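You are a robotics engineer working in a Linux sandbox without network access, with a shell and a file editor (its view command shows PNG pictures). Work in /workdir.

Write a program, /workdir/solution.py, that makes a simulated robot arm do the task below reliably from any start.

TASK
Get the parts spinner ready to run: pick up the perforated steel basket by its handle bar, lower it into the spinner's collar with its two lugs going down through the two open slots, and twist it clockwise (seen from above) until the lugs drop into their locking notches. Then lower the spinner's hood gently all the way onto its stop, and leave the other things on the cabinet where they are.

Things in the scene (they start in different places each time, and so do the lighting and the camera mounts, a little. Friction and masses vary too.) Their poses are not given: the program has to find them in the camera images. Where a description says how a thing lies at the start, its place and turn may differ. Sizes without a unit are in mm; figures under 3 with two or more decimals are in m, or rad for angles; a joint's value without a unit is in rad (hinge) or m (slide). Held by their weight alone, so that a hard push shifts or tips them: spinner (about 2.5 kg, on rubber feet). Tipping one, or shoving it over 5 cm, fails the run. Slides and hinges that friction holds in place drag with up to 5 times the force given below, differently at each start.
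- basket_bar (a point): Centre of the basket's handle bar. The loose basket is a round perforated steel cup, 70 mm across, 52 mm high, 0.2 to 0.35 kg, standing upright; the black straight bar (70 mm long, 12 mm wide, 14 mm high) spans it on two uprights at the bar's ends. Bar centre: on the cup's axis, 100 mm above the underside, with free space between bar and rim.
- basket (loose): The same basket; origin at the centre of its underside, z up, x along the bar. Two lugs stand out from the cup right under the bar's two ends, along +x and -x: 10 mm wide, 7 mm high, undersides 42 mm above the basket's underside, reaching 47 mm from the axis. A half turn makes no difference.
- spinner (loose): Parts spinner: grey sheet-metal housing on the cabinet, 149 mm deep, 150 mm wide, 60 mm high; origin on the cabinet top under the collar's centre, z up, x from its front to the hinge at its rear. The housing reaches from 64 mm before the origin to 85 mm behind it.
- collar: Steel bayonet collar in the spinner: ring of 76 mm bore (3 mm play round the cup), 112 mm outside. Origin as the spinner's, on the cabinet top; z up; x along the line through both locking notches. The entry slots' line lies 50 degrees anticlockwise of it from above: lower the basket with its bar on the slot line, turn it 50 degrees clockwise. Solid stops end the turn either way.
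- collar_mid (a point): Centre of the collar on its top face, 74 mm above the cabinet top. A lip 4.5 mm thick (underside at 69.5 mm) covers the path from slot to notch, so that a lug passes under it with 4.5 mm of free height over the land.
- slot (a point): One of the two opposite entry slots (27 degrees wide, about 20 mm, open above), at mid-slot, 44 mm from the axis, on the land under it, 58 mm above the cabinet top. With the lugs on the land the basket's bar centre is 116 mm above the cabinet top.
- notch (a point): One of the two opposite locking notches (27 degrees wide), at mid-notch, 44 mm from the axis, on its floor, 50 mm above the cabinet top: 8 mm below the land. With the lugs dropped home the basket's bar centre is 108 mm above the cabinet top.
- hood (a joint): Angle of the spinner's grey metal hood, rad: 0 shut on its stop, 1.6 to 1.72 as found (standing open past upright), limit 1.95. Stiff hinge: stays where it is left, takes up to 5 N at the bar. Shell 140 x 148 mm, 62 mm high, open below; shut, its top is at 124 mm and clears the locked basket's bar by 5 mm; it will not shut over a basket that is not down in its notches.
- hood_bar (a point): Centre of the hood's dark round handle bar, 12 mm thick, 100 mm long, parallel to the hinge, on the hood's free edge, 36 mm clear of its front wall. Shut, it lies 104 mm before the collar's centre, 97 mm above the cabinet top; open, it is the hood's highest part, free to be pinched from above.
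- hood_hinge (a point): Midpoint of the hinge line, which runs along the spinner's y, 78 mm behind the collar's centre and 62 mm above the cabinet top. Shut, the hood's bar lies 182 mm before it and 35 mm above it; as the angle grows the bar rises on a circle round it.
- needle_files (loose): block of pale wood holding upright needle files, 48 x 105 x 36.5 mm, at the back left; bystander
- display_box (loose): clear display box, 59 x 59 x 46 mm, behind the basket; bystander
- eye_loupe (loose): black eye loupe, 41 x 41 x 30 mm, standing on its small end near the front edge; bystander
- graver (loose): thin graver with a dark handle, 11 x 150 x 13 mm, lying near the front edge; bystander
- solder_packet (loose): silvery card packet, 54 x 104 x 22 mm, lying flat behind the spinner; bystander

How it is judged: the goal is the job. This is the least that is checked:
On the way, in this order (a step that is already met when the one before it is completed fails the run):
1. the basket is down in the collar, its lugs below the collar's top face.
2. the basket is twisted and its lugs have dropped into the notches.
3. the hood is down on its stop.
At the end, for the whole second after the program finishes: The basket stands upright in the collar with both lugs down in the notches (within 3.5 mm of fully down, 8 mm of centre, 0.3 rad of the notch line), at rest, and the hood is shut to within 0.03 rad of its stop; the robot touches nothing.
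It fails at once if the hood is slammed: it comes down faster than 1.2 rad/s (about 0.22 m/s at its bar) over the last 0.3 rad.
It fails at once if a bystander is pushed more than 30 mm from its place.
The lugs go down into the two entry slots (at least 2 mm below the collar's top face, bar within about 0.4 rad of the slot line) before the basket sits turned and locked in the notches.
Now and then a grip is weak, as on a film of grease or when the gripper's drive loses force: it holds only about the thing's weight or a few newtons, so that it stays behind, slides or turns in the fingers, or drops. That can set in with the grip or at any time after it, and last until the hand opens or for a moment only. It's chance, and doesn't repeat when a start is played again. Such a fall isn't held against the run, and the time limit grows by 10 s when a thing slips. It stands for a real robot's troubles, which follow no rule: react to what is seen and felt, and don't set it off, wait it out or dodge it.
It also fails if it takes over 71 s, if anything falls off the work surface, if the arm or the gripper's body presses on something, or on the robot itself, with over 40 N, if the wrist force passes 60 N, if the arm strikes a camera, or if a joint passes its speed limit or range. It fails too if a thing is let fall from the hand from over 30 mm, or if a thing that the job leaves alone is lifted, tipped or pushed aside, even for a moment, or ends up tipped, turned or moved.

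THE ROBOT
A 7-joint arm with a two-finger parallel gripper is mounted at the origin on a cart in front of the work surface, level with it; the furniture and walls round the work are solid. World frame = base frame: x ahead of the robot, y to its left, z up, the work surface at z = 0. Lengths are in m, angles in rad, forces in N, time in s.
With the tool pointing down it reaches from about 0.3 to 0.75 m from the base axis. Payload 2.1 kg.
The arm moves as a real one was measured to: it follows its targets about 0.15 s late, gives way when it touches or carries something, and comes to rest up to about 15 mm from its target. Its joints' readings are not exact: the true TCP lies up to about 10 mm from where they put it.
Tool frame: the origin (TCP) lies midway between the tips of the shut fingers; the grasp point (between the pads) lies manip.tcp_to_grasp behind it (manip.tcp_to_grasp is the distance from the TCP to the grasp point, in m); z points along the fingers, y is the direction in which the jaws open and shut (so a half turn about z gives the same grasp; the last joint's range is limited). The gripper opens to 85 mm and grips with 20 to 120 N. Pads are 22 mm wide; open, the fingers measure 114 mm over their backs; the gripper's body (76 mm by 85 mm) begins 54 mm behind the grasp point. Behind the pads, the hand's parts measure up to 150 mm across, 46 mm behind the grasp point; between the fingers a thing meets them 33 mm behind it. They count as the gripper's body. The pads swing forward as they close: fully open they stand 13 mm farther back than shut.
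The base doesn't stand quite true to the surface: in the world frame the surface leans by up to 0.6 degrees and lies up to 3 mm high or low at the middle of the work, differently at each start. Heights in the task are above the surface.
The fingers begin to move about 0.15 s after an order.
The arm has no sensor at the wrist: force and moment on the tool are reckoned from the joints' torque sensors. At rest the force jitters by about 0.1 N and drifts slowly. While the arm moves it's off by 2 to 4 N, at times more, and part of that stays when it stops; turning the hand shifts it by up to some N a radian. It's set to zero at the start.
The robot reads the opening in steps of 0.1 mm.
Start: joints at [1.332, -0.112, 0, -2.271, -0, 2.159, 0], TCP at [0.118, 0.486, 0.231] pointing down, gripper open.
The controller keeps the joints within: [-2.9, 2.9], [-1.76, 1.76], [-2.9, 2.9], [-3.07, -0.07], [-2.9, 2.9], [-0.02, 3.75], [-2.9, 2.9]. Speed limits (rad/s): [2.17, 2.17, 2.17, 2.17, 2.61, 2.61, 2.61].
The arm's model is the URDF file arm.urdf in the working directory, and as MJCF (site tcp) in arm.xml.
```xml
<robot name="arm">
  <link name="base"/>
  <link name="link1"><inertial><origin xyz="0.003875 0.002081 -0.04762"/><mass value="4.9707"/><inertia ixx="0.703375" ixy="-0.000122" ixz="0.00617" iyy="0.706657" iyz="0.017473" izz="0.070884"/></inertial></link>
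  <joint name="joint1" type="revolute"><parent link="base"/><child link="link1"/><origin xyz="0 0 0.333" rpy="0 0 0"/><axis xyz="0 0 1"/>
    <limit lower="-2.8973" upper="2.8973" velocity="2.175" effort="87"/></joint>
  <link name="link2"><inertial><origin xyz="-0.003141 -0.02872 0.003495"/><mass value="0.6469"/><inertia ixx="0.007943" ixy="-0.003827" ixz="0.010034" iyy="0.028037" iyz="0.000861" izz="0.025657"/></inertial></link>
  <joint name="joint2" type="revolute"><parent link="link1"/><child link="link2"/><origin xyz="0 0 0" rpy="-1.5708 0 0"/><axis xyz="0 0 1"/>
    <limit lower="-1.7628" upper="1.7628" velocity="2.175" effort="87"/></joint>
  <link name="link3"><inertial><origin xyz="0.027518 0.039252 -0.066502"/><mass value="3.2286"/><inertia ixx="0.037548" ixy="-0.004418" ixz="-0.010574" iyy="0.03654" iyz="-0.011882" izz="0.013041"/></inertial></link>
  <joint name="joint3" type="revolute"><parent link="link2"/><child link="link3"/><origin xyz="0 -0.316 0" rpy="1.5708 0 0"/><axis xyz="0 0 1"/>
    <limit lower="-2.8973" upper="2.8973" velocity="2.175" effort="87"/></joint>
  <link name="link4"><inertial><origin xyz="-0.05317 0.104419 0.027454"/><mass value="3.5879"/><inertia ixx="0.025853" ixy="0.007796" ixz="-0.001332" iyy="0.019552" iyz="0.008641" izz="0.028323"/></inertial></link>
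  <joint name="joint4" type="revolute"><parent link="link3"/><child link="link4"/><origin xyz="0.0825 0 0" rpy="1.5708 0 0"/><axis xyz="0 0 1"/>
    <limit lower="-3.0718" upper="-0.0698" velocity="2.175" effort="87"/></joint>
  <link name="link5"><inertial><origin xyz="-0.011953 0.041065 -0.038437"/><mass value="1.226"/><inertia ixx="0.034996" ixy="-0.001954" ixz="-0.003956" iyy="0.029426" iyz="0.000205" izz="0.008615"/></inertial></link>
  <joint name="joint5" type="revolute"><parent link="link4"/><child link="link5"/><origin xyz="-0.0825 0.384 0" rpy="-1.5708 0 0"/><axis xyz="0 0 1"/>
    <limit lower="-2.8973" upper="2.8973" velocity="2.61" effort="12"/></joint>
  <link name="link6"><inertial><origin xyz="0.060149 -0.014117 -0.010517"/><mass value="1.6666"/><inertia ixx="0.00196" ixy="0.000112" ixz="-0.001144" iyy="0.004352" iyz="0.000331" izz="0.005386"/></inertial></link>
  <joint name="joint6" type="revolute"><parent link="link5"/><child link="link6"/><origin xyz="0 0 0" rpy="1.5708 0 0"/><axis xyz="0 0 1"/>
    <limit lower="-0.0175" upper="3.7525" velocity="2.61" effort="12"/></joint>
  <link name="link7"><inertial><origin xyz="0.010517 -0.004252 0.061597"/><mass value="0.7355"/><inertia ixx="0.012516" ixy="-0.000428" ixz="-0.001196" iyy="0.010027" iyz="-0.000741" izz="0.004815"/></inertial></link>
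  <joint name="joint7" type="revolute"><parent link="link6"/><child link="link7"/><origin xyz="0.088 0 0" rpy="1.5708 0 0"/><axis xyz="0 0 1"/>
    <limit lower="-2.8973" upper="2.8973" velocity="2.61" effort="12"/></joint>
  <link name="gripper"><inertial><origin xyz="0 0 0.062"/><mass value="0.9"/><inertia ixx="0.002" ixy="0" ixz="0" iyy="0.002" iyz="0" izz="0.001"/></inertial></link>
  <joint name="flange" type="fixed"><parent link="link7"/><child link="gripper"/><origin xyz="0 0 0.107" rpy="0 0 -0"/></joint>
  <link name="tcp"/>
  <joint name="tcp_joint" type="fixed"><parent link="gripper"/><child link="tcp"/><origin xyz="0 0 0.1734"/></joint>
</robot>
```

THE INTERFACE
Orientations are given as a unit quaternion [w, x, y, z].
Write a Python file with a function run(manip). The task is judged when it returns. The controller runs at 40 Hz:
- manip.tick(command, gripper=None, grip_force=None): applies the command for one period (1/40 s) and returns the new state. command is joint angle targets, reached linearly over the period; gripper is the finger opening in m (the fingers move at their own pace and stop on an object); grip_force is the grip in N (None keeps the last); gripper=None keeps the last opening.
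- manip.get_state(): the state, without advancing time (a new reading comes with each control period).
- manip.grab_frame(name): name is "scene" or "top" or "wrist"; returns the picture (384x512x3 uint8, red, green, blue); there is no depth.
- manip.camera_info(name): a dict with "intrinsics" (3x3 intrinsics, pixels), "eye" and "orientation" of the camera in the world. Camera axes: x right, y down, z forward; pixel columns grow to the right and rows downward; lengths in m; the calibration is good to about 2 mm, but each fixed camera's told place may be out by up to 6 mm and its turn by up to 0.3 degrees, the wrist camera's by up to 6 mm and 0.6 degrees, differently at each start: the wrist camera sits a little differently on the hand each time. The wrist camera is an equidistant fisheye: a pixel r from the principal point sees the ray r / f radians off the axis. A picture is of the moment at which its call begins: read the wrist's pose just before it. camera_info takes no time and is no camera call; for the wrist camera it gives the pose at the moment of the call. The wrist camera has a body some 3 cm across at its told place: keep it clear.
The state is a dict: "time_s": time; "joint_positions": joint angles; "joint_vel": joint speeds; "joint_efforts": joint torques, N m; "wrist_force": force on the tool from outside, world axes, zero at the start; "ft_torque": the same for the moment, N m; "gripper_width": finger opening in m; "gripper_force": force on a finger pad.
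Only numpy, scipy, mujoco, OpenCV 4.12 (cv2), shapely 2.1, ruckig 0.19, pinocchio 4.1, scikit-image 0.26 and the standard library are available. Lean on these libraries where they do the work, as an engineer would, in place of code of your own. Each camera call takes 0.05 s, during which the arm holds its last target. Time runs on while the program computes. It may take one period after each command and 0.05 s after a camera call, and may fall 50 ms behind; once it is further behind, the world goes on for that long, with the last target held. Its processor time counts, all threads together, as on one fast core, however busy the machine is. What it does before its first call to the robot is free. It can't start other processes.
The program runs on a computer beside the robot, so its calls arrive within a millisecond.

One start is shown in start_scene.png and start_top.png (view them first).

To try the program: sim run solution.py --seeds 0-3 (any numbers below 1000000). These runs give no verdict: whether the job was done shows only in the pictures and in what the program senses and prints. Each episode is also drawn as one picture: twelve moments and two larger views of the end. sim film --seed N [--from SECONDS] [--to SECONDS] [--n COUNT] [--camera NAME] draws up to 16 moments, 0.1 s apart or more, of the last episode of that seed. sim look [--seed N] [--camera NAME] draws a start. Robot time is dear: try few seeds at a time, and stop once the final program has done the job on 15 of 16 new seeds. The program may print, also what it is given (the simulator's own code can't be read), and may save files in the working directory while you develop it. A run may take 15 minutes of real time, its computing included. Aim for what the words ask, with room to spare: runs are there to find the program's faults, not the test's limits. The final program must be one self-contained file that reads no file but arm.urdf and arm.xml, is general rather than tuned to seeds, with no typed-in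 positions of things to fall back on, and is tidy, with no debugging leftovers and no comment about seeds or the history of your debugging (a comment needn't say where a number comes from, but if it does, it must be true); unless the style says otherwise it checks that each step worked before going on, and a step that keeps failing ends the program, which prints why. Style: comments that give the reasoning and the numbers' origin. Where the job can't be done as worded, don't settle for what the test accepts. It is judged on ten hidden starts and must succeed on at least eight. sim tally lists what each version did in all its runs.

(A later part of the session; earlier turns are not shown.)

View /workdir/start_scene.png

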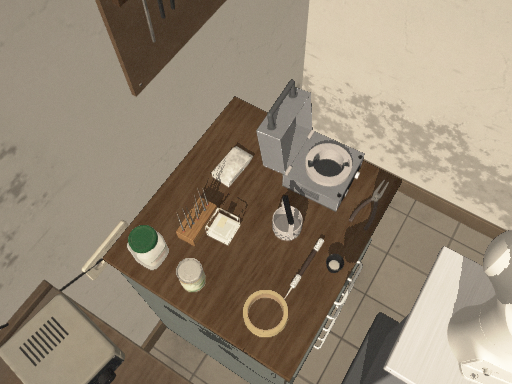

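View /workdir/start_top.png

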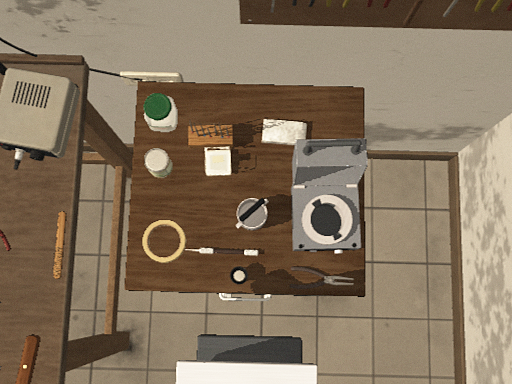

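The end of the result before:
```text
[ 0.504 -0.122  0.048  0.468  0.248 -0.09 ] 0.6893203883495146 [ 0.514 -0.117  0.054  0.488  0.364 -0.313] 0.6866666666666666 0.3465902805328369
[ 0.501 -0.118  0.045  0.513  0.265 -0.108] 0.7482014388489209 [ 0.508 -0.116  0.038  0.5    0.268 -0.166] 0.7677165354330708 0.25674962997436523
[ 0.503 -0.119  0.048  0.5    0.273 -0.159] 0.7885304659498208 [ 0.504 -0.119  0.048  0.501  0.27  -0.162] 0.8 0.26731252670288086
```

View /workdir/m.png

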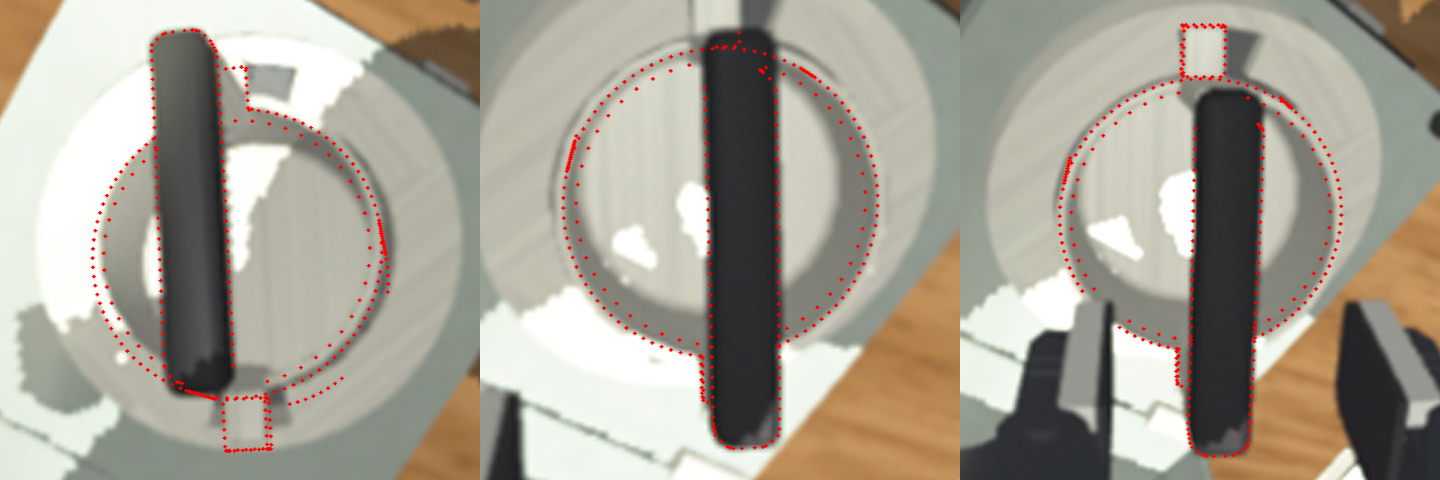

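```bash
cd /workdir; md5sum solution.py; sim run solution.py --seeds 100-107
```

```text
764bbb17639d6204ae3ee48e9ae178c3  solution.py
seed 100: ran (33.63 s, 0.41 s of it while the program computed)
  peaks (forces smoothed over 0.04 s; joint_speed as a share of its limit): {'wrist_N': 27.26, 'joint_speed': 0.61}
  printed:
     16.6 s  twisted; the lugs were felt to drop 8.0 mm
     18.4 s  the basket is locked: seen -1.0 mm and -1.0 degrees from home
     32.3 s  the hood is shut: felt on its stop, seen at -0.010 rad
seed 101: ran (34.77 s, 0.32 s of it while the program computed)
  peaks (forces smoothed over 0.04 s; joint_speed as a share of its limit): {'wrist_N': 23.54, 'joint_speed': 0.67}
  printed:
     17.9 s  twisted; the lugs were felt to drop 7.6 mm
     19.6 s  the basket is locked: seen -10.6 mm and +0.1 degrees from home
     33.4 s  the hood is shut: felt on its stop, seen at -0.016 rad
seed 102: ran (34.09 s, 0.34 s of it while the program computed)
  peaks (forces smoothed over 0.04 s; joint_speed as a share of its limit): {'wrist_N': 25.18, 'joint_speed': 0.71}
  printed:
     17.1 s  twisted; the lugs were felt to drop 8.0 mm
     19.0 s  the basket is locked: seen -0.6 mm and +0.8 degrees from home
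     32.7 s  the hood is shut: felt on its stop, seen at -0.011 rad
seed 103: ran (34.08 s, 0.38 s of it while the program computed)
  peaks (forces smoothed over 0.04 s; joint_speed as a share of its limit): {'wrist_N': 19.2, 'joint_speed': 0.6}
  printed:
     17.2 s  twisted; the lugs were felt to drop 7.5 mm
     18.9 s  the basket is locked: seen -1.4 mm and -0.5 degrees from home
     32.7 s  the hood is shut: felt on its stop, seen at -0.019 rad
seed 104: ran (33.52 s, 0.53 s of it while the program computed)
  peaks (forces smoothed over 0.04 s; joint_speed as a share of its limit): {'wrist_N': 23.37, 'joint_speed': 0.61}
  printed:
     16.7 s  twisted; the lugs were felt to drop 8.1 mm
     18.6 s  the basket is locked: seen -1.0 mm and -0.8 degrees from home
     32.2 s  the hood is shut: felt on its stop, seen at -0.009 rad
seed 105: ran (36.15 s, 0.3 s of it while the program computed)
  peaks (forces smoothed over 0.04 s; joint_speed as a share of its limit): {'wrist_N': 27.45, 'joint_speed': 0.62}
  printed:
     19.6 s  twisted; the lugs were felt to drop 8.0 mm
     21.4 s  the basket is locked: seen -0.9 mm and +0.3 degrees from home
     34.8 s  the hood is shut: felt on its stop, seen at +0.002 rad
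seed 106: ran (32.77 s, 0.38 s of it while the program computed)
  peaks (forces smoothed over 0.04 s; joint_speed as a share of its limit): {'wrist_N': 30.32, 'joint_speed': 0.69}
  printed:
     15.9 s  twisted; the lugs were felt to drop 7.8 mm
     17.7 s  the basket is locked: seen -1.0 mm and +0.2 degrees from home
     31.4 s  the hood is shut: felt on its stop, seen at +0.000 rad
seed 107: ran (38.38 s, 0.31 s of it while the program computed)
  peaks (forces smoothed over 0.04 s; joint_speed as a share of its limit): {'wrist_N': 26.0, 'joint_speed': 0.6}
  printed:
     17.4 s  twisted; the lugs were felt to drop 7.6 mm
     19.2 s  the basket is locked: seen -0.4 mm and -0.3 degrees from home
     31.0 s  the hood's bar slipped in the fingers
     37.0 s  the hood is shut: felt on its stop, seen at -0.008 rad
seed 100 drawn, picture: /workdir/pics/film_34_100.png
seed 101 drawn, picture: /workdir/pics/film_34_101.png
seed 102 drawn, picture: /workdir/pics/film_34_102.png
seed 103 drawn, picture: /workdir/pics/film_34_103.png
seed 104 drawn, picture: /workdir/pics/film_34_104.png
seed 105 drawn, picture: /workdir/pics/film_34_105.png
seed 106 drawn, picture: /workdir/pics/film_34_106.png
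seed 107 drawn, picture: /workdir/pics/film_34_107.png
8 run
```

```bash
cd /workdir; sim run solution.py --seeds 108-115; sim film --seed 107 --from 27.5 --to 30.2 --n 12 --camera wrist;  sim film --seed 101 --from 13.5 --to 19.6 --n 12 --camera wrist
python - <<'E'
import cv2,glob,numpy as np
for name,rng in (('m1',range(100,108)),('m2',range(108,116))):
    T=[]
    for s in rng:
        im=cv2.imread(sorted(glob.glob(f'pics/film_*_{s}.png'))[-1])
        a=np.vstack([im[0:225,0:300],im[450:675,900:1200]]); t=np.hstack([a,im[675:1125,80:520],im[675:1125,720:1060]]);cv2.putText(t,str(s),(320,40),0,1,(0,255,0),2);T.append(t)
    cv2.imwrite(name+'.png',np.vstack([np.hstack(T[i:i+2]) for i in range(0,8,2)]))
E
```

View /workdir/m1.png

View /workdir/m2.png

```text
seed 108: ran (33.44 s, 0.29 s of it while the program computed)
  peaks (forces smoothed over 0.04 s; joint_speed as a share of its limit): {'wrist_N': 19.61, 'joint_speed': 0.68}
  printed:
     17.0 s  twisted; the lugs were felt to drop 7.8 mm
     18.7 s  the basket is locked: seen -0.3 mm and +0.5 degrees from home
     32.1 s  the hood is shut: felt on its stop, seen at -0.013 rad
seed 109: ran (35.94 s, 0.29 s of it while the program computed)
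  peaks (forces smoothed over 0.04 s; joint_speed as a share of its limit): {'wrist_N': 24.96, 'joint_speed': 0.65}
  printed:
     19.2 s  twisted; the lugs were felt to drop 8.0 mm
     21.0 s  the basket is locked: seen -1.3 mm and -0.1 degrees from home
     34.6 s  the hood is shut: felt on its stop, seen at -0.027 rad
seed 110: ran (32.71 s, 0.31 s of it while the program computed)
  peaks (forces smoothed over 0.04 s; joint_speed as a share of its limit): {'wrist_N': 16.81, 'joint_speed': 0.59}
  printed:
     16.1 s  twisted; the lugs were felt to drop 8.0 mm
     17.8 s  the basket is locked: seen -2.0 mm and -0.5 degrees from home
     31.4 s  the hood is shut: felt on its stop, seen at -0.011 rad
seed 111: ran (33.82 s, 0.3 s of it while the program computed)
  peaks (forces smoothed over 0.04 s; joint_speed as a share of its limit): {'wrist_N': 25.49, 'joint_speed': 0.61}
  printed:
     17.1 s  twisted; the lugs were felt to drop 7.6 mm
     18.9 s  the basket is locked: seen -1.3 mm and -0.6 degrees from home
     32.5 s  the hood is shut: felt on its stop, seen at -0.010 rad
seed 112: ran (32.77 s, 0.24 s of it while the program computed)
  peaks (forces smoothed over 0.04 s; joint_speed as a share of its limit): {'wrist_N': 20.2, 'joint_speed': 0.62}
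  printed:
     16.3 s  twisted; the lugs were felt to drop 7.8 mm
     18.0 s  the basket is locked: seen -1.7 mm and -0.1 degrees from home
     31.4 s  the hood is shut: felt on its stop, seen at -0.020 rad
seed 113: ran (47.08 s, 2.16 s of it while the program computed)
  peaks (forces smoothed over 0.04 s; joint_speed as a share of its limit): {'wrist_N': 24.9, 'joint_speed': 0.62}
  printed:
     11.8 s  the basket slides in the fingers
     30.4 s  twisted; the lugs were felt to drop 7.7 mm
     32.2 s  the basket is locked: seen -1.6 mm and +0.0 degrees from home
     45.7 s  the hood is shut: felt on its stop, seen at -0.031 rad
seed 114: ran (33.46 s, 0.28 s of it while the program computed)
  peaks (forces smoothed over 0.04 s; joint_speed as a share of its limit): {'wrist_N': 25.26, 'joint_speed': 0.6}
  printed:
     16.7 s  twisted; the lugs were felt to drop 8.0 mm
     18.5 s  the basket is locked: seen -0.7 mm and -0.1 degrees from home
     32.1 s  the hood is shut: felt on its stop, seen at -0.011 rad
seed 115: ran (33.86 s, 0.31 s of it while the program computed)
  peaks (forces smoothed over 0.04 s; joint_speed as a share of its limit): {'wrist_N': 18.1, 'joint_speed': 0.7}
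  printed:
     17.2 s  twisted; the lugs were felt to drop 7.8 mm
     18.9 s  the basket is locked: seen -0.8 mm and -0.4 degrees from home
     32.5 s  the hood is shut: felt on its stop, seen at -0.013 rad
seed 108 drawn, picture: /workdir/pics/film_42_108.png
seed 109 drawn, picture: /workdir/pics/film_42_109.png
seed 110 drawn, picture: /workdir/pics/film_42_110.png
seed 111 drawn, picture: /workdir/pics/film_42_111.png
seed 112 drawn, picture: /workdir/pics/film_42_112.png
seed 113 drawn, picture: /workdir/pics/film_42_113.png
seed 114 drawn, picture: /workdir/pics/film_42_114.png
seed 115 drawn, picture: /workdir/pics/film_42_115.png
8 run
picture: /workdir/pics/part_2_107.png
picture: /workdir/pics/part_3_101.png
```

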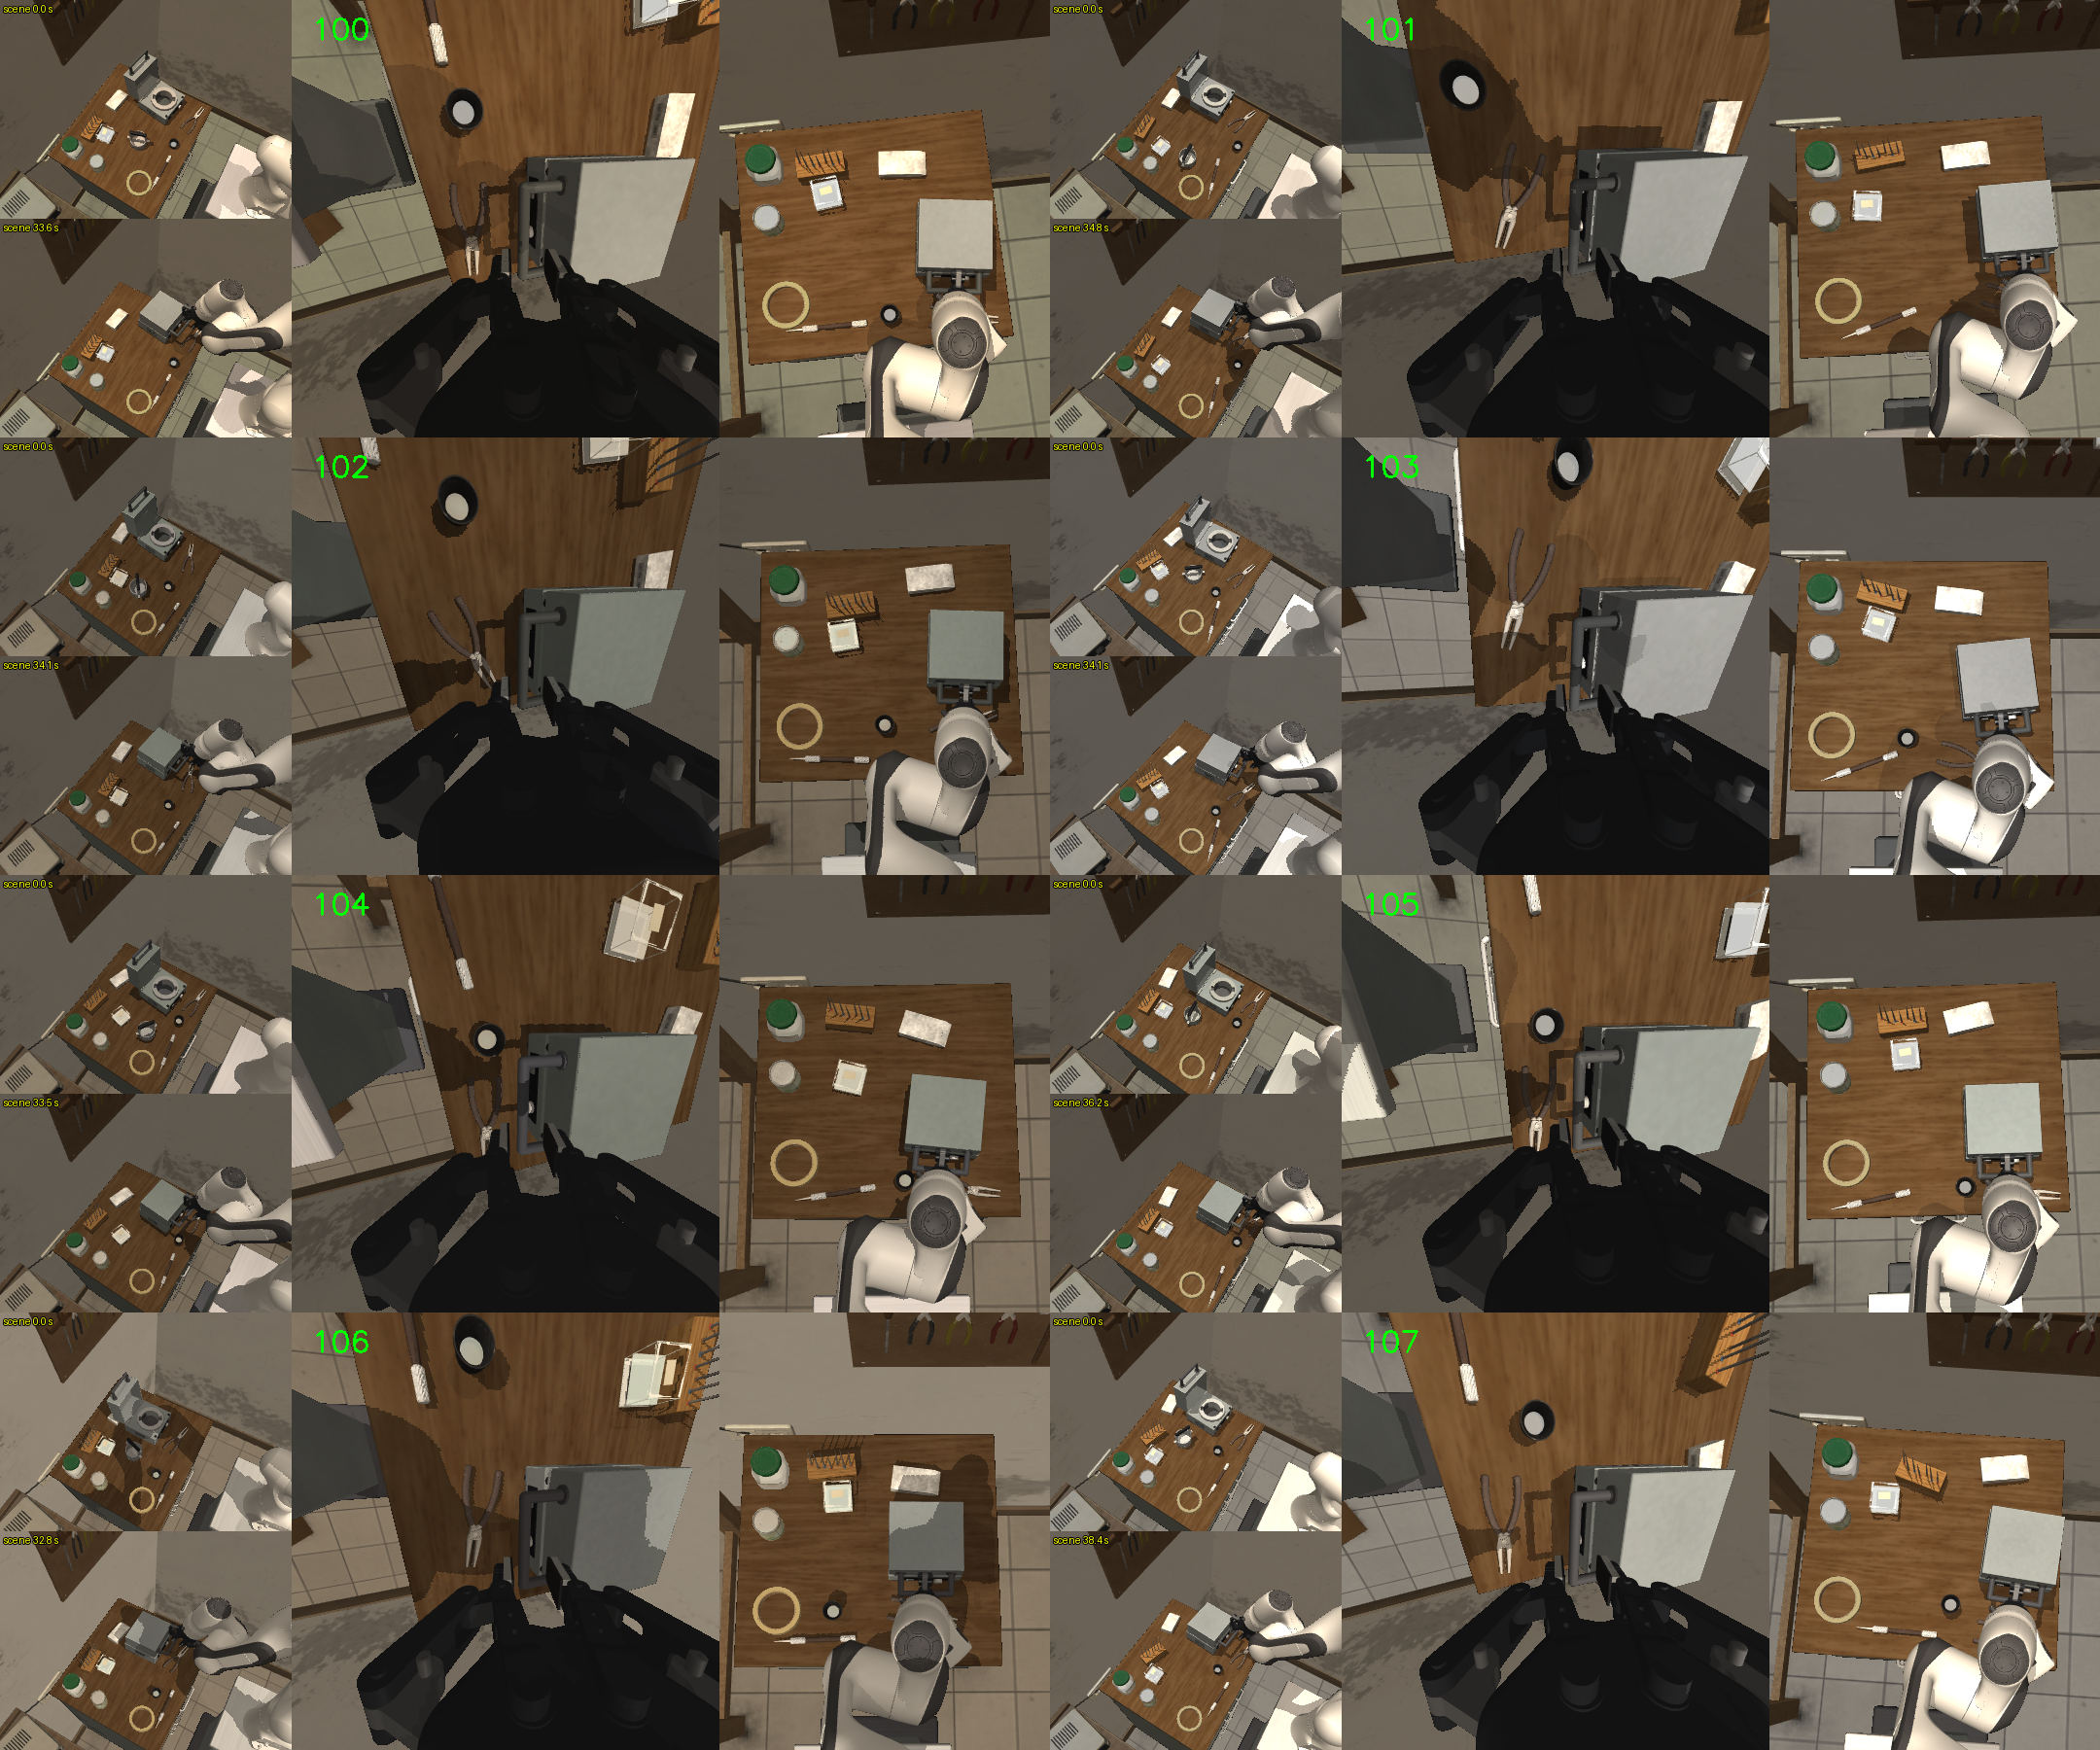

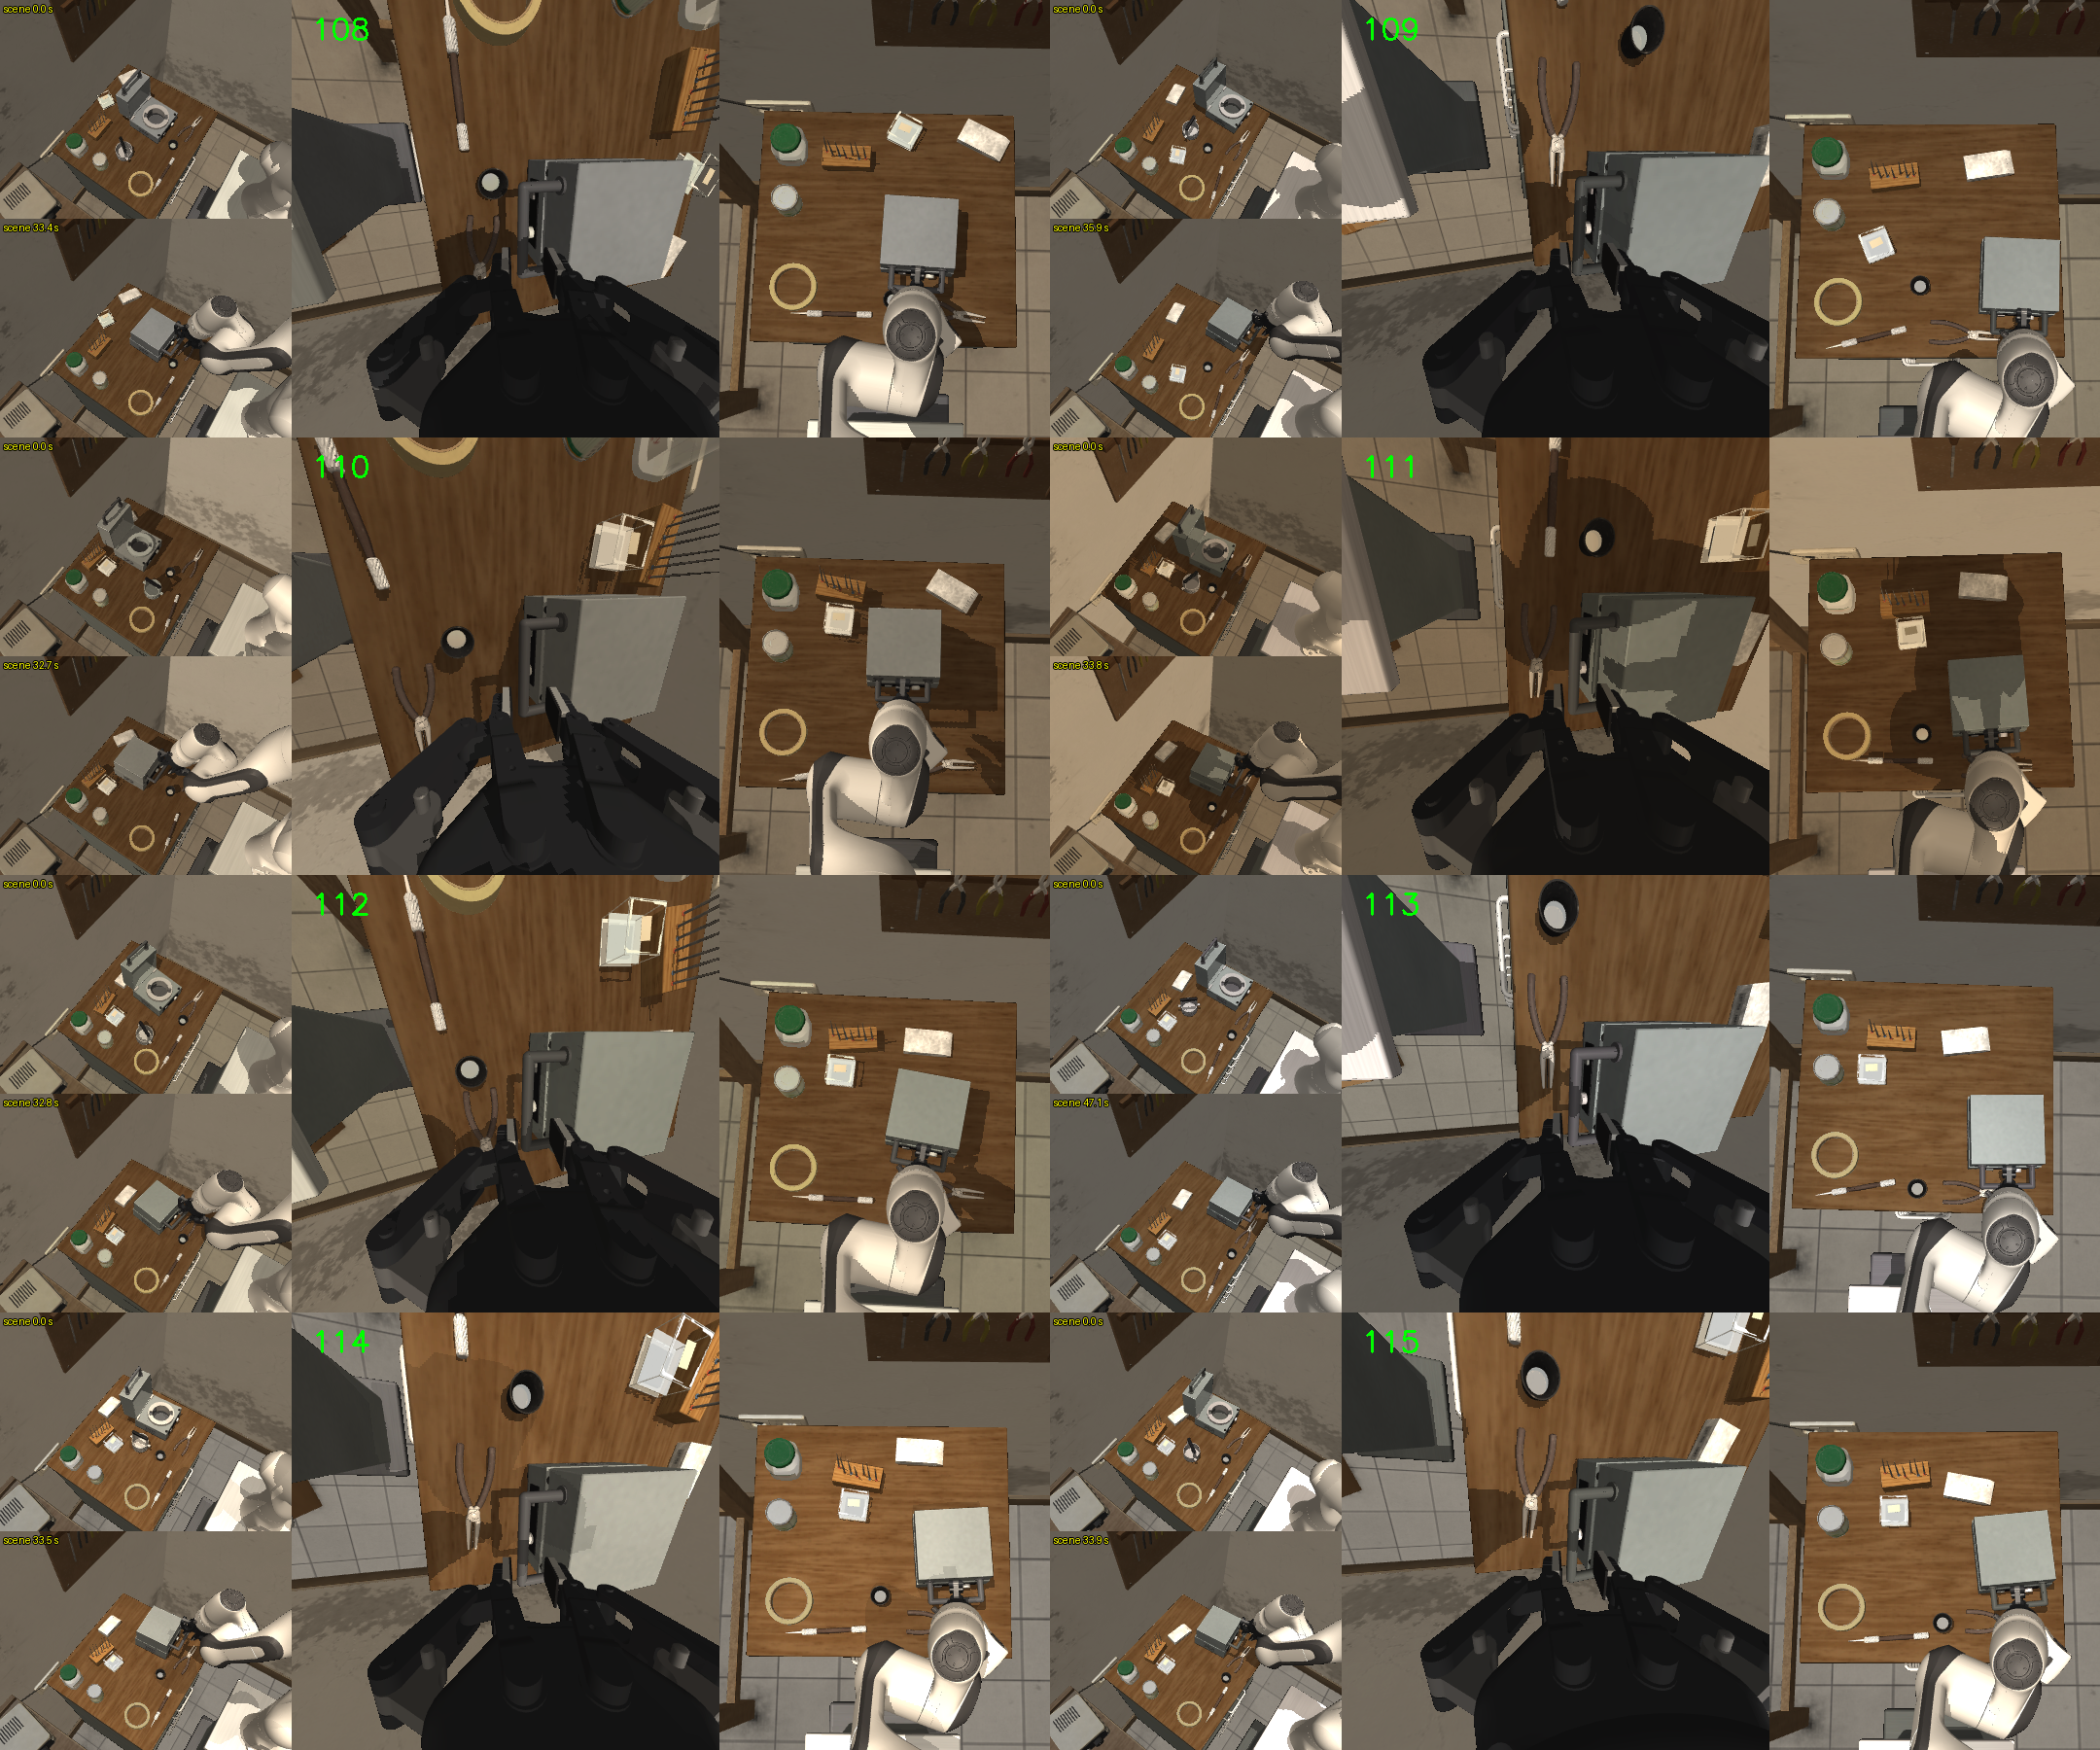

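View /workdir/pics/part_3_101.png

View /workdir/pics/part_2_107.png

```bash
cd /workdir; md5sum solution.py; sim tally | tail -40; grep -n "print\|seed\|_DBG\|_GL\|open(" solution.py; wc -l solution.py; sed -n 1,75p solution.py; sed -n '/^# The arm/,/^# The job/p' solution.py
```

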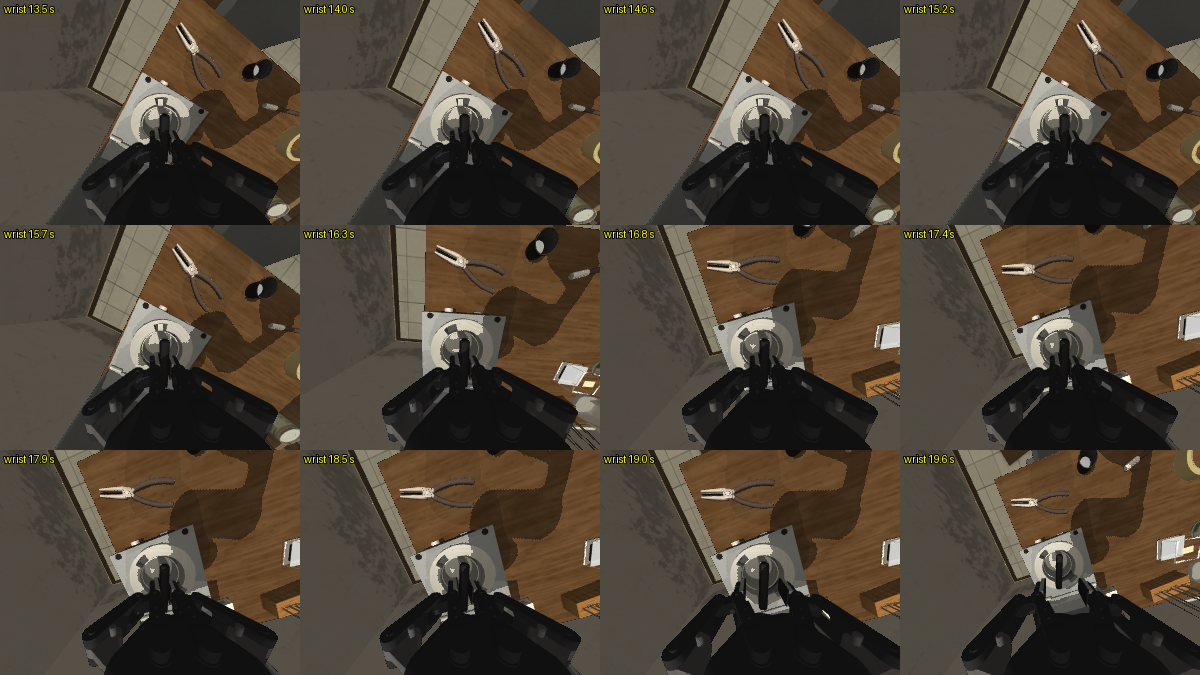

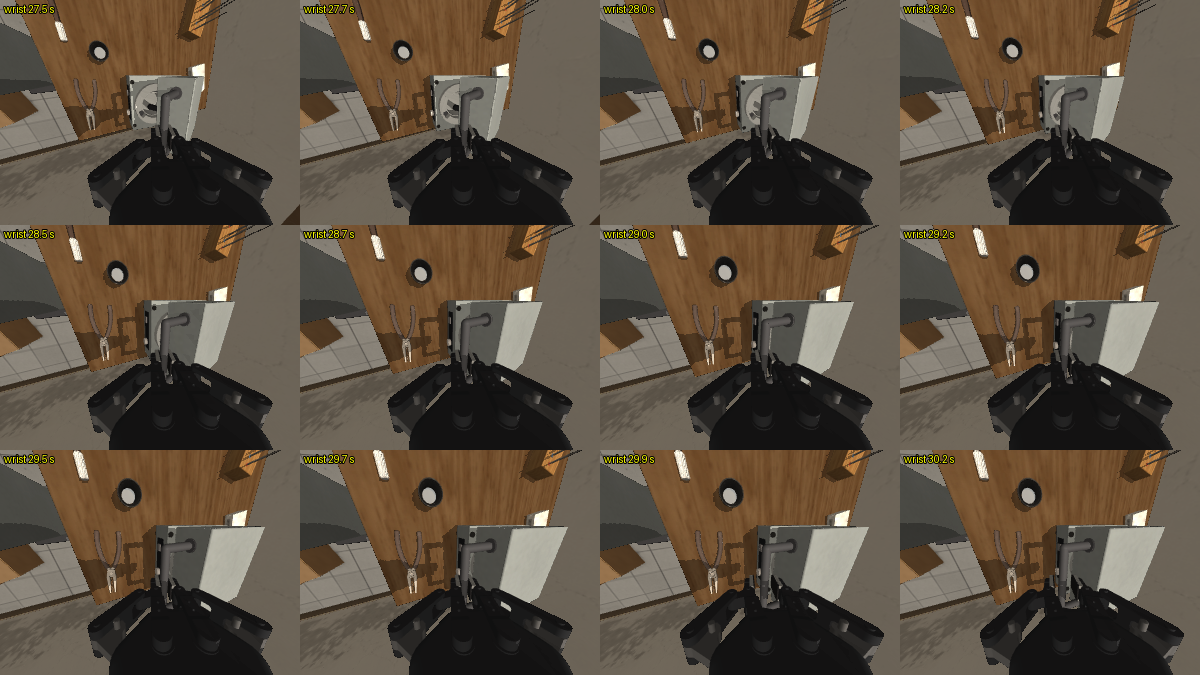

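```text
764bbb17639d6204ae3ee48e9ae178c3  solution.py
versions 1-5: 15 runs
version 6, inj_a.py: 1 runs, on seeds 11; peak wrist force 22 N, highest fall 64 mm, largest shift of a thing to be left alone 0 mm
version 7, inj_b.py: 1 runs, on seeds 12; peak wrist force 23 N, highest fall 8 mm, largest shift of a thing to be left alone 0 mm
version 8, inj_c.py: 1 runs, on seeds 13; peak wrist force 18 N, highest fall 49 mm, largest shift of a thing to be left alone 0 mm
version 9, inj_d.py: 1 runs, on seeds 14; peak wrist force 18 N, highest fall 0 mm, largest shift of a thing to be left alone 0 mm
version 10, inj_e.py: 1 runs, on seeds 15; peak wrist force 29 N, highest fall 0 mm, largest shift of a thing to be left alone 0 mm
version 11, inj_e.py: 1 runs, on seeds 15; peak wrist force 29 N, highest fall 0 mm, largest shift of a thing to be left alone 0 mm
version 12, inj_b.py: 1 runs, on seeds 16; peak wrist force 23 N, highest fall 16 mm, largest shift of a thing to be left alone 0 mm
version 13, inj_f.py: 1 runs, on seeds 17; peak wrist force 4 N, highest fall 40 mm, largest shift of a thing to be left alone 1 mm
version 14, inj_e.py: 1 runs, on seeds 18; peak wrist force 25 N, highest fall 0 mm, largest shift of a thing to be left alone 0 mm
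version 15, inj_b.py: 1 runs, on seeds 19; peak wrist force 26 N, highest fall 5 mm, largest shift of a thing to be left alone 0 mm
version 16, inj_g.py: 1 runs, on seeds 20; peak wrist force 26 N, highest fall 0 mm, largest shift of a thing to be left alone 0 mm
version 17, solution.py as it stands: 16 runs, on seeds 100-115; peak wrist force 30 N, highest fall 0 mm, largest shift of a thing to be left alone 0 mm
730:        print(f"{self.arm.state['time_s']:5.1f} s  {text}")
1200 solution.py
"""Load the parts spinner: basket into the bayonet collar, twist it home, shut the hood.

The fixed cameras give a first sight of the spinner and the basket. All fine measurement is
done with the wrist camera, close to where the hand will act, by fitting the things' known
outlines to the picture. The arm's reading errors then cancel: camera and fingers share them.
Every step is checked by sight or by feel and tried again if it did not work.

Units are m, rad, N and s, except that shapes are drawn in mm.
"""

from collections import deque
from contextlib import suppress
from copy import copy
from functools import cached_property
from itertools import product

import cv2
import mujoco
import numpy as np
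import ruckig
from scipy.spatial import ConvexHull
from scipy.spatial.transform import Rotation
from skimage.feature import peak_local_max

cv2.setNumThreads(1)  # the processor time of all threads counts, so more gain nothing

# From the task's description.
PERIOD = 1 / 40
MAX_OPENING = 0.085
CUP_HEIGHT = 0.052
BAR_HEIGHT = 0.100                  # basket's bar above its underside
BAR_WIDTH = 0.012                   # both the basket's bar and the hood's
BASKET_WEIGHT = 2.7                 # middle of 0.2 to 0.35 kg
COLLAR_TOP = 0.074
ON_COLLAR = 0.032                   # height of the basket's underside: lugs on the collar's top,
ON_LAND = 0.016                     # lugs on the land under the slots,
IN_NOTCH = 0.008                    # lugs home
TWIST = np.radians(50)
HINGE = (0.078, 0, 0.062)           # in the spinner
HOOD_BAR = (-0.182, 0, 0.035)       # from the hinge, hood shut
HOOD_WIDTH = 0.148
HOOD_OPEN = 1.66                    # middle of 1.6 to 1.72

CAMERA_IN_HAND = (-0.073, -0.018, 0.123)  # as camera_info tells it
LUGS_IN = (ON_LAND + ON_COLLAR) / 2       # a basket lower than this has its lugs in the collar
# How far to aim past a contact: enough to feel it through the arm's spring of about 1 N/mm, and
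# short of the 26 mm that a sliding bar has before it meets the fingers' links.
OVERTRAVEL = 0.014

# Limits between true and false matches. In trial pictures true fits had a support above 0.6,
# and plainly false fits of the basket up to 0.53. In the fixed cameras the basket's agreement
# was above 0.5, and that of other things below 0.25.
MIN_POINTS = 30
MIN_SUPPORT = 0.45
MIN_BASKET_SUPPORT = 0.56
MIN_AGREEMENT = 0.35


class Setback(Exception):
    """A step did not work, but can be tried again."""


class Failure(Exception):
    """The job cannot go on."""


# ---------------------------------------------------------------------------
# Shapes
# ---------------------------------------------------------------------------

def pose(xyz=(0, 0, 0), yaw=0.0, lean=(0, 0)):
    """4x4 pose: turned by yaw about z, then leant by a horizontal rotation vector."""
    T = np.eye(4)
    T[:3, :3] = (cv2.Rodrigues(np.array([lean[0], lean[1], 0.0]))[0]
                 @ cv2.Rodrigues(np.array([0.0, 0.0, yaw]))[0])
# The arm
# ---------------------------------------------------------------------------

# Logged free moves fit, to 0.4 mrad rms, a servo with a spring and a damper at each joint and
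# another at the flange, dry friction, a small standing torque and about 3 periods of delay.
# Left alone, friction stopped the hand 4 to 7 mm short; the collar has 3 mm of play.
# Joint 5 hardly moved in those logs, so its figures are estimates.
JOINT_SPRING = np.array([40, 30, 50, 25, 35, 25, 10.0])            # N m/rad
JOINT_DAMPER = np.array([5.7, 6.7, 6.0, 6.4, 3.4, 2.2, 1.15])      # N m s/rad
FLANGE_SPRING = np.array([780, 780, 780, 15, 15, 15.0])            # N/m, N m/rad
FLANGE_DAMPER = np.array([37, 37, 37, 2, 2, 2.0])
FRICTION = np.array([0.98, 1.54, 0.82, 0.70, 0.80, 0.86, 0.37])    # N m
STANDING_TORQUE = np.array([0.08, 1.14, 0.16, -0.66, 0, -0.20, 0.05])
DELAY = 3                                                          # periods

TOOL_DOWN = np.diag([1.0, -1.0, -1.0, 1.0])


def unpose(T, near_yaw):
    """The six parameters of a pose, the yaw taken within half a turn of near_yaw."""
    axis = np.cross((0, 0, 1), T[:3, 2])
    lean = axis[:2] / np.sinc(np.arccos(np.clip(T[2, 2], -1, 1)) / np.pi)
    yaw = heading(pose(lean=-lean) @ T)
    return np.array([*T[:3, 3], near_yaw + (yaw - near_yaw + np.pi) % (2 * np.pi) - np.pi, *lean])


def ramp(start, goal, speeds, rise_time):
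    """Points, one a period, of a straight, jerk-limited move from rest to rest."""
    n = len(start)
    problem, motion = ruckig.InputParameter(n), ruckig.Trajectory(n)
    problem.current_position, problem.target_position = list(start), list(goal)
    problem.max_velocity = list(speeds)
    problem.max_acceleration = [v / rise_time for v in speeds]
    problem.max_jerk = [v / rise_time / 0.15 for v in speeds]
    problem.synchronization = ruckig.Synchronization.Phase
    ruckig.Ruckig(n).calculate(problem, motion)
    return [np.array(motion.at_time(min(t, motion.duration))[0])
            for t in np.arange(PERIOD, motion.duration + PERIOD, PERIOD)]


class Arm:
    """Moves the hand: a frame at the grasp point, z up the hand, x along the pads.

    Hand poses are the six parameters that frame() takes. The wrist camera is on the -x side.
    """

    def __init__(self, manip):
        self.model = mujoco.MjModel.from_xml_path("arm.xml")
        self.data = mujoco.MjData(self.model)
        self.manip = manip
        self.hand_to_tool = TOOL_DOWN @ pose((0, 0, manip.tcp_to_grasp))
        self.state = manip.get_state()
        self.plan = deque([self.state["joint_positions"]] * (DELAY + 1), maxlen=DELAY + 1)
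        self.goal = unpose(self.hand(), 0.0)
        self.forces = deque([self.state["wrist_force"]], maxlen=4)
        self.trim = np.zeros(7)
        self.push = np.zeros(3)  # a force for the hand to exert, on top of its spring's
        self.opening, self.grip = MAX_OPENING, None

    def tool_at(self, q):
        self.data.qpos[:] = q
        mujoco.mj_kinematics(self.model, self.data)
        mujoco.mj_comPos(self.model, self.data)
        T = pose(self.data.site_xpos[0])
        T[:3, :3] = self.data.site_xmat[0].reshape(3, 3)
        return T

    def tool(self):
        return self.tool_at(self.state["joint_positions"])

    def hand(self):
        return self.tool() @ np.linalg.inv(self.hand_to_tool)

    def force(self):
        return np.mean(self.forces, axis=0)

    def solve(self, hand):
        """Gauss-Newton steps from the last planned joints.

        Joints 3 and 5 are drawn lightly to zero. That keeps the elbow up, and keeps the joints
        calm where the wrist straightens, as it does at the shut hood.
        """
        target = frame(hand) @ self.hand_to_tool
        q = self.plan[-1].copy()
        J = np.vstack([np.zeros((6, 7)), np.eye(7)[[2, 4]]])
        weight = np.array([1, 1, 1, 0.2, 0.2, 0.2, 0.015, 0.015])  # place, turn, joints 3 and 5
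        for _ in range(10):
            T = self.tool_at(q)
            mujoco.mj_jacSite(self.model, self.data, J[:3], J[3:6], 0)
            turn = Rotation.from_matrix(target[:3, :3] @ T[:3, :3].T).as_rotvec()
            error = np.r_[target[:3, 3] - T[:3, 3], turn, -q[[2, 4]]]
            change = np.linalg.lstsq(weight[:, None] * J, weight * error)[0]
            q += change
            if np.abs(change).max() < 1e-6:
                break
        low, high = self.model.jnt_range.T
        too_fast = np.abs(q - self.plan[-1]).max() > 1.9 * PERIOD  # the lowest limit is 2.17 rad/s
        if too_fast or np.any(q < low + 0.03) or np.any(q > high - 0.03):
            raise Failure(f"the hand cannot reach {np.round(hand[:3], 3)}")
        return q

    def step(self, hand, firm=True):
        """One period towards `hand`, with the servo's damping and friction paid in advance.

        Firm, the arm also works off its error. In contact it is not firm: it then gives way
        like a spring of about 1 N/mm.
        """
        q = self.solve(hand)
        speed = (q - self.plan[-1]) / PERIOD
        acceleration = (q - 2 * self.plan[-1] + self.plan[-2]) / PERIOD ** 2
        error = (self.plan[0] - self.state["joint_positions"]) * firm
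        self.plan.append(q)
        self.goal = np.array(hand, float)

        J, inertial = np.zeros((6, 7)), np.zeros(7)
        mujoco.mj_forward(self.model, self.data)
        mujoco.mj_jacBody(self.model, self.data, J[:3], J[3:], self.model.body("gripper").id)
        mujoco.mj_mulM(self.model, self.data, inertial, np.clip(acceleration, -4, 4))
        spring = np.diag(JOINT_SPRING) + (J.T * FLANGE_SPRING) @ J
        damper = np.diag(JOINT_DAMPER) + (J.T * FLANGE_DAMPER) @ J
        at_grasp = J[:3] + np.cross(J[3:].T, hand[:3] - self.data.body("gripper").xpos).T
        # Paying less than the full friction cannot drive a joint on its own, so nothing hunts.
        # The trim takes up the rest, and is capped so that a blocked arm builds no force.
        sliding = np.tanh(speed / 0.005 + error / 0.001)
        self.trim = np.clip(self.trim + 3 * PERIOD * spring @ error, -FRICTION, FRICTION)
        torque = (inertial + damper @ speed + 0.85 * FRICTION * sliding + self.trim
                  - STANDING_TORQUE + self.push @ at_grasp)
        self.state = self.manip.tick(q + np.linalg.solve(spring, torque), self.opening, self.grip)
        self.forces.append(self.state["wrist_force"])

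    def follow(self, path, firm=True, until=None):
        """Run along a path. Returns True if `until` ended it early."""
        for hand in path:
            self.step(hand, firm)
            if until is not None and until():
                return True
        return False

    def line(self, goal, speed=0.25, turn=1.3):
        """A straight path from the present goal; speed in m/s, turn (of yaw) in rad/s."""
        speeds = [speed] * 3 + [turn, turn / 3, turn / 3]
        return ramp(self.goal, goal, speeds, min(0.4, 0.1 + speed))

    def move(self, goal, speed=0.25, turn=1.3, **options):
        return self.follow(self.line(goal, speed, turn), **options)

    def lag(self):
        """How far the TCP is short of where it should be by now."""
        return self.tool_at(self.plan[0])[:3, 3] - self.tool()[:3, 3]

    def resisted(self, direction, limit):
        """A test for `until`: is the hand held up in `direction`, by `limit` more than now?

        The force reading alone can jump by some newtons, so the hand must also fall behind.
        """
        rest = self.force()
        return lambda: (rest - self.force()) @ direction > limit and self.lag() @ direction > 0.002

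    def relax(self):
        """Take the goal back to where the hand is, so that nothing springs on letting go."""
        self.move(unpose(self.hand(), self.goal[3]), speed=0.08, turn=0.5, firm=False)

    def wait(self, seconds, **options):
        return self.follow([self.goal] * round(seconds / PERIOD), **options)

    def settle(self, tolerance=0.001, seconds=0.8):
        """Wait until the hand is still and within tolerance of its goal, or the time is up."""
        def there():
            return (np.linalg.norm(self.hand()[:3, 3] - self.goal[:3]) < tolerance
                    and np.abs(self.state["joint_vel"]).max() < 0.015)

        self.wait(DELAY * PERIOD)
        self.wait(seconds, until=there)


# ---------------------------------------------------------------------------
# The job
```

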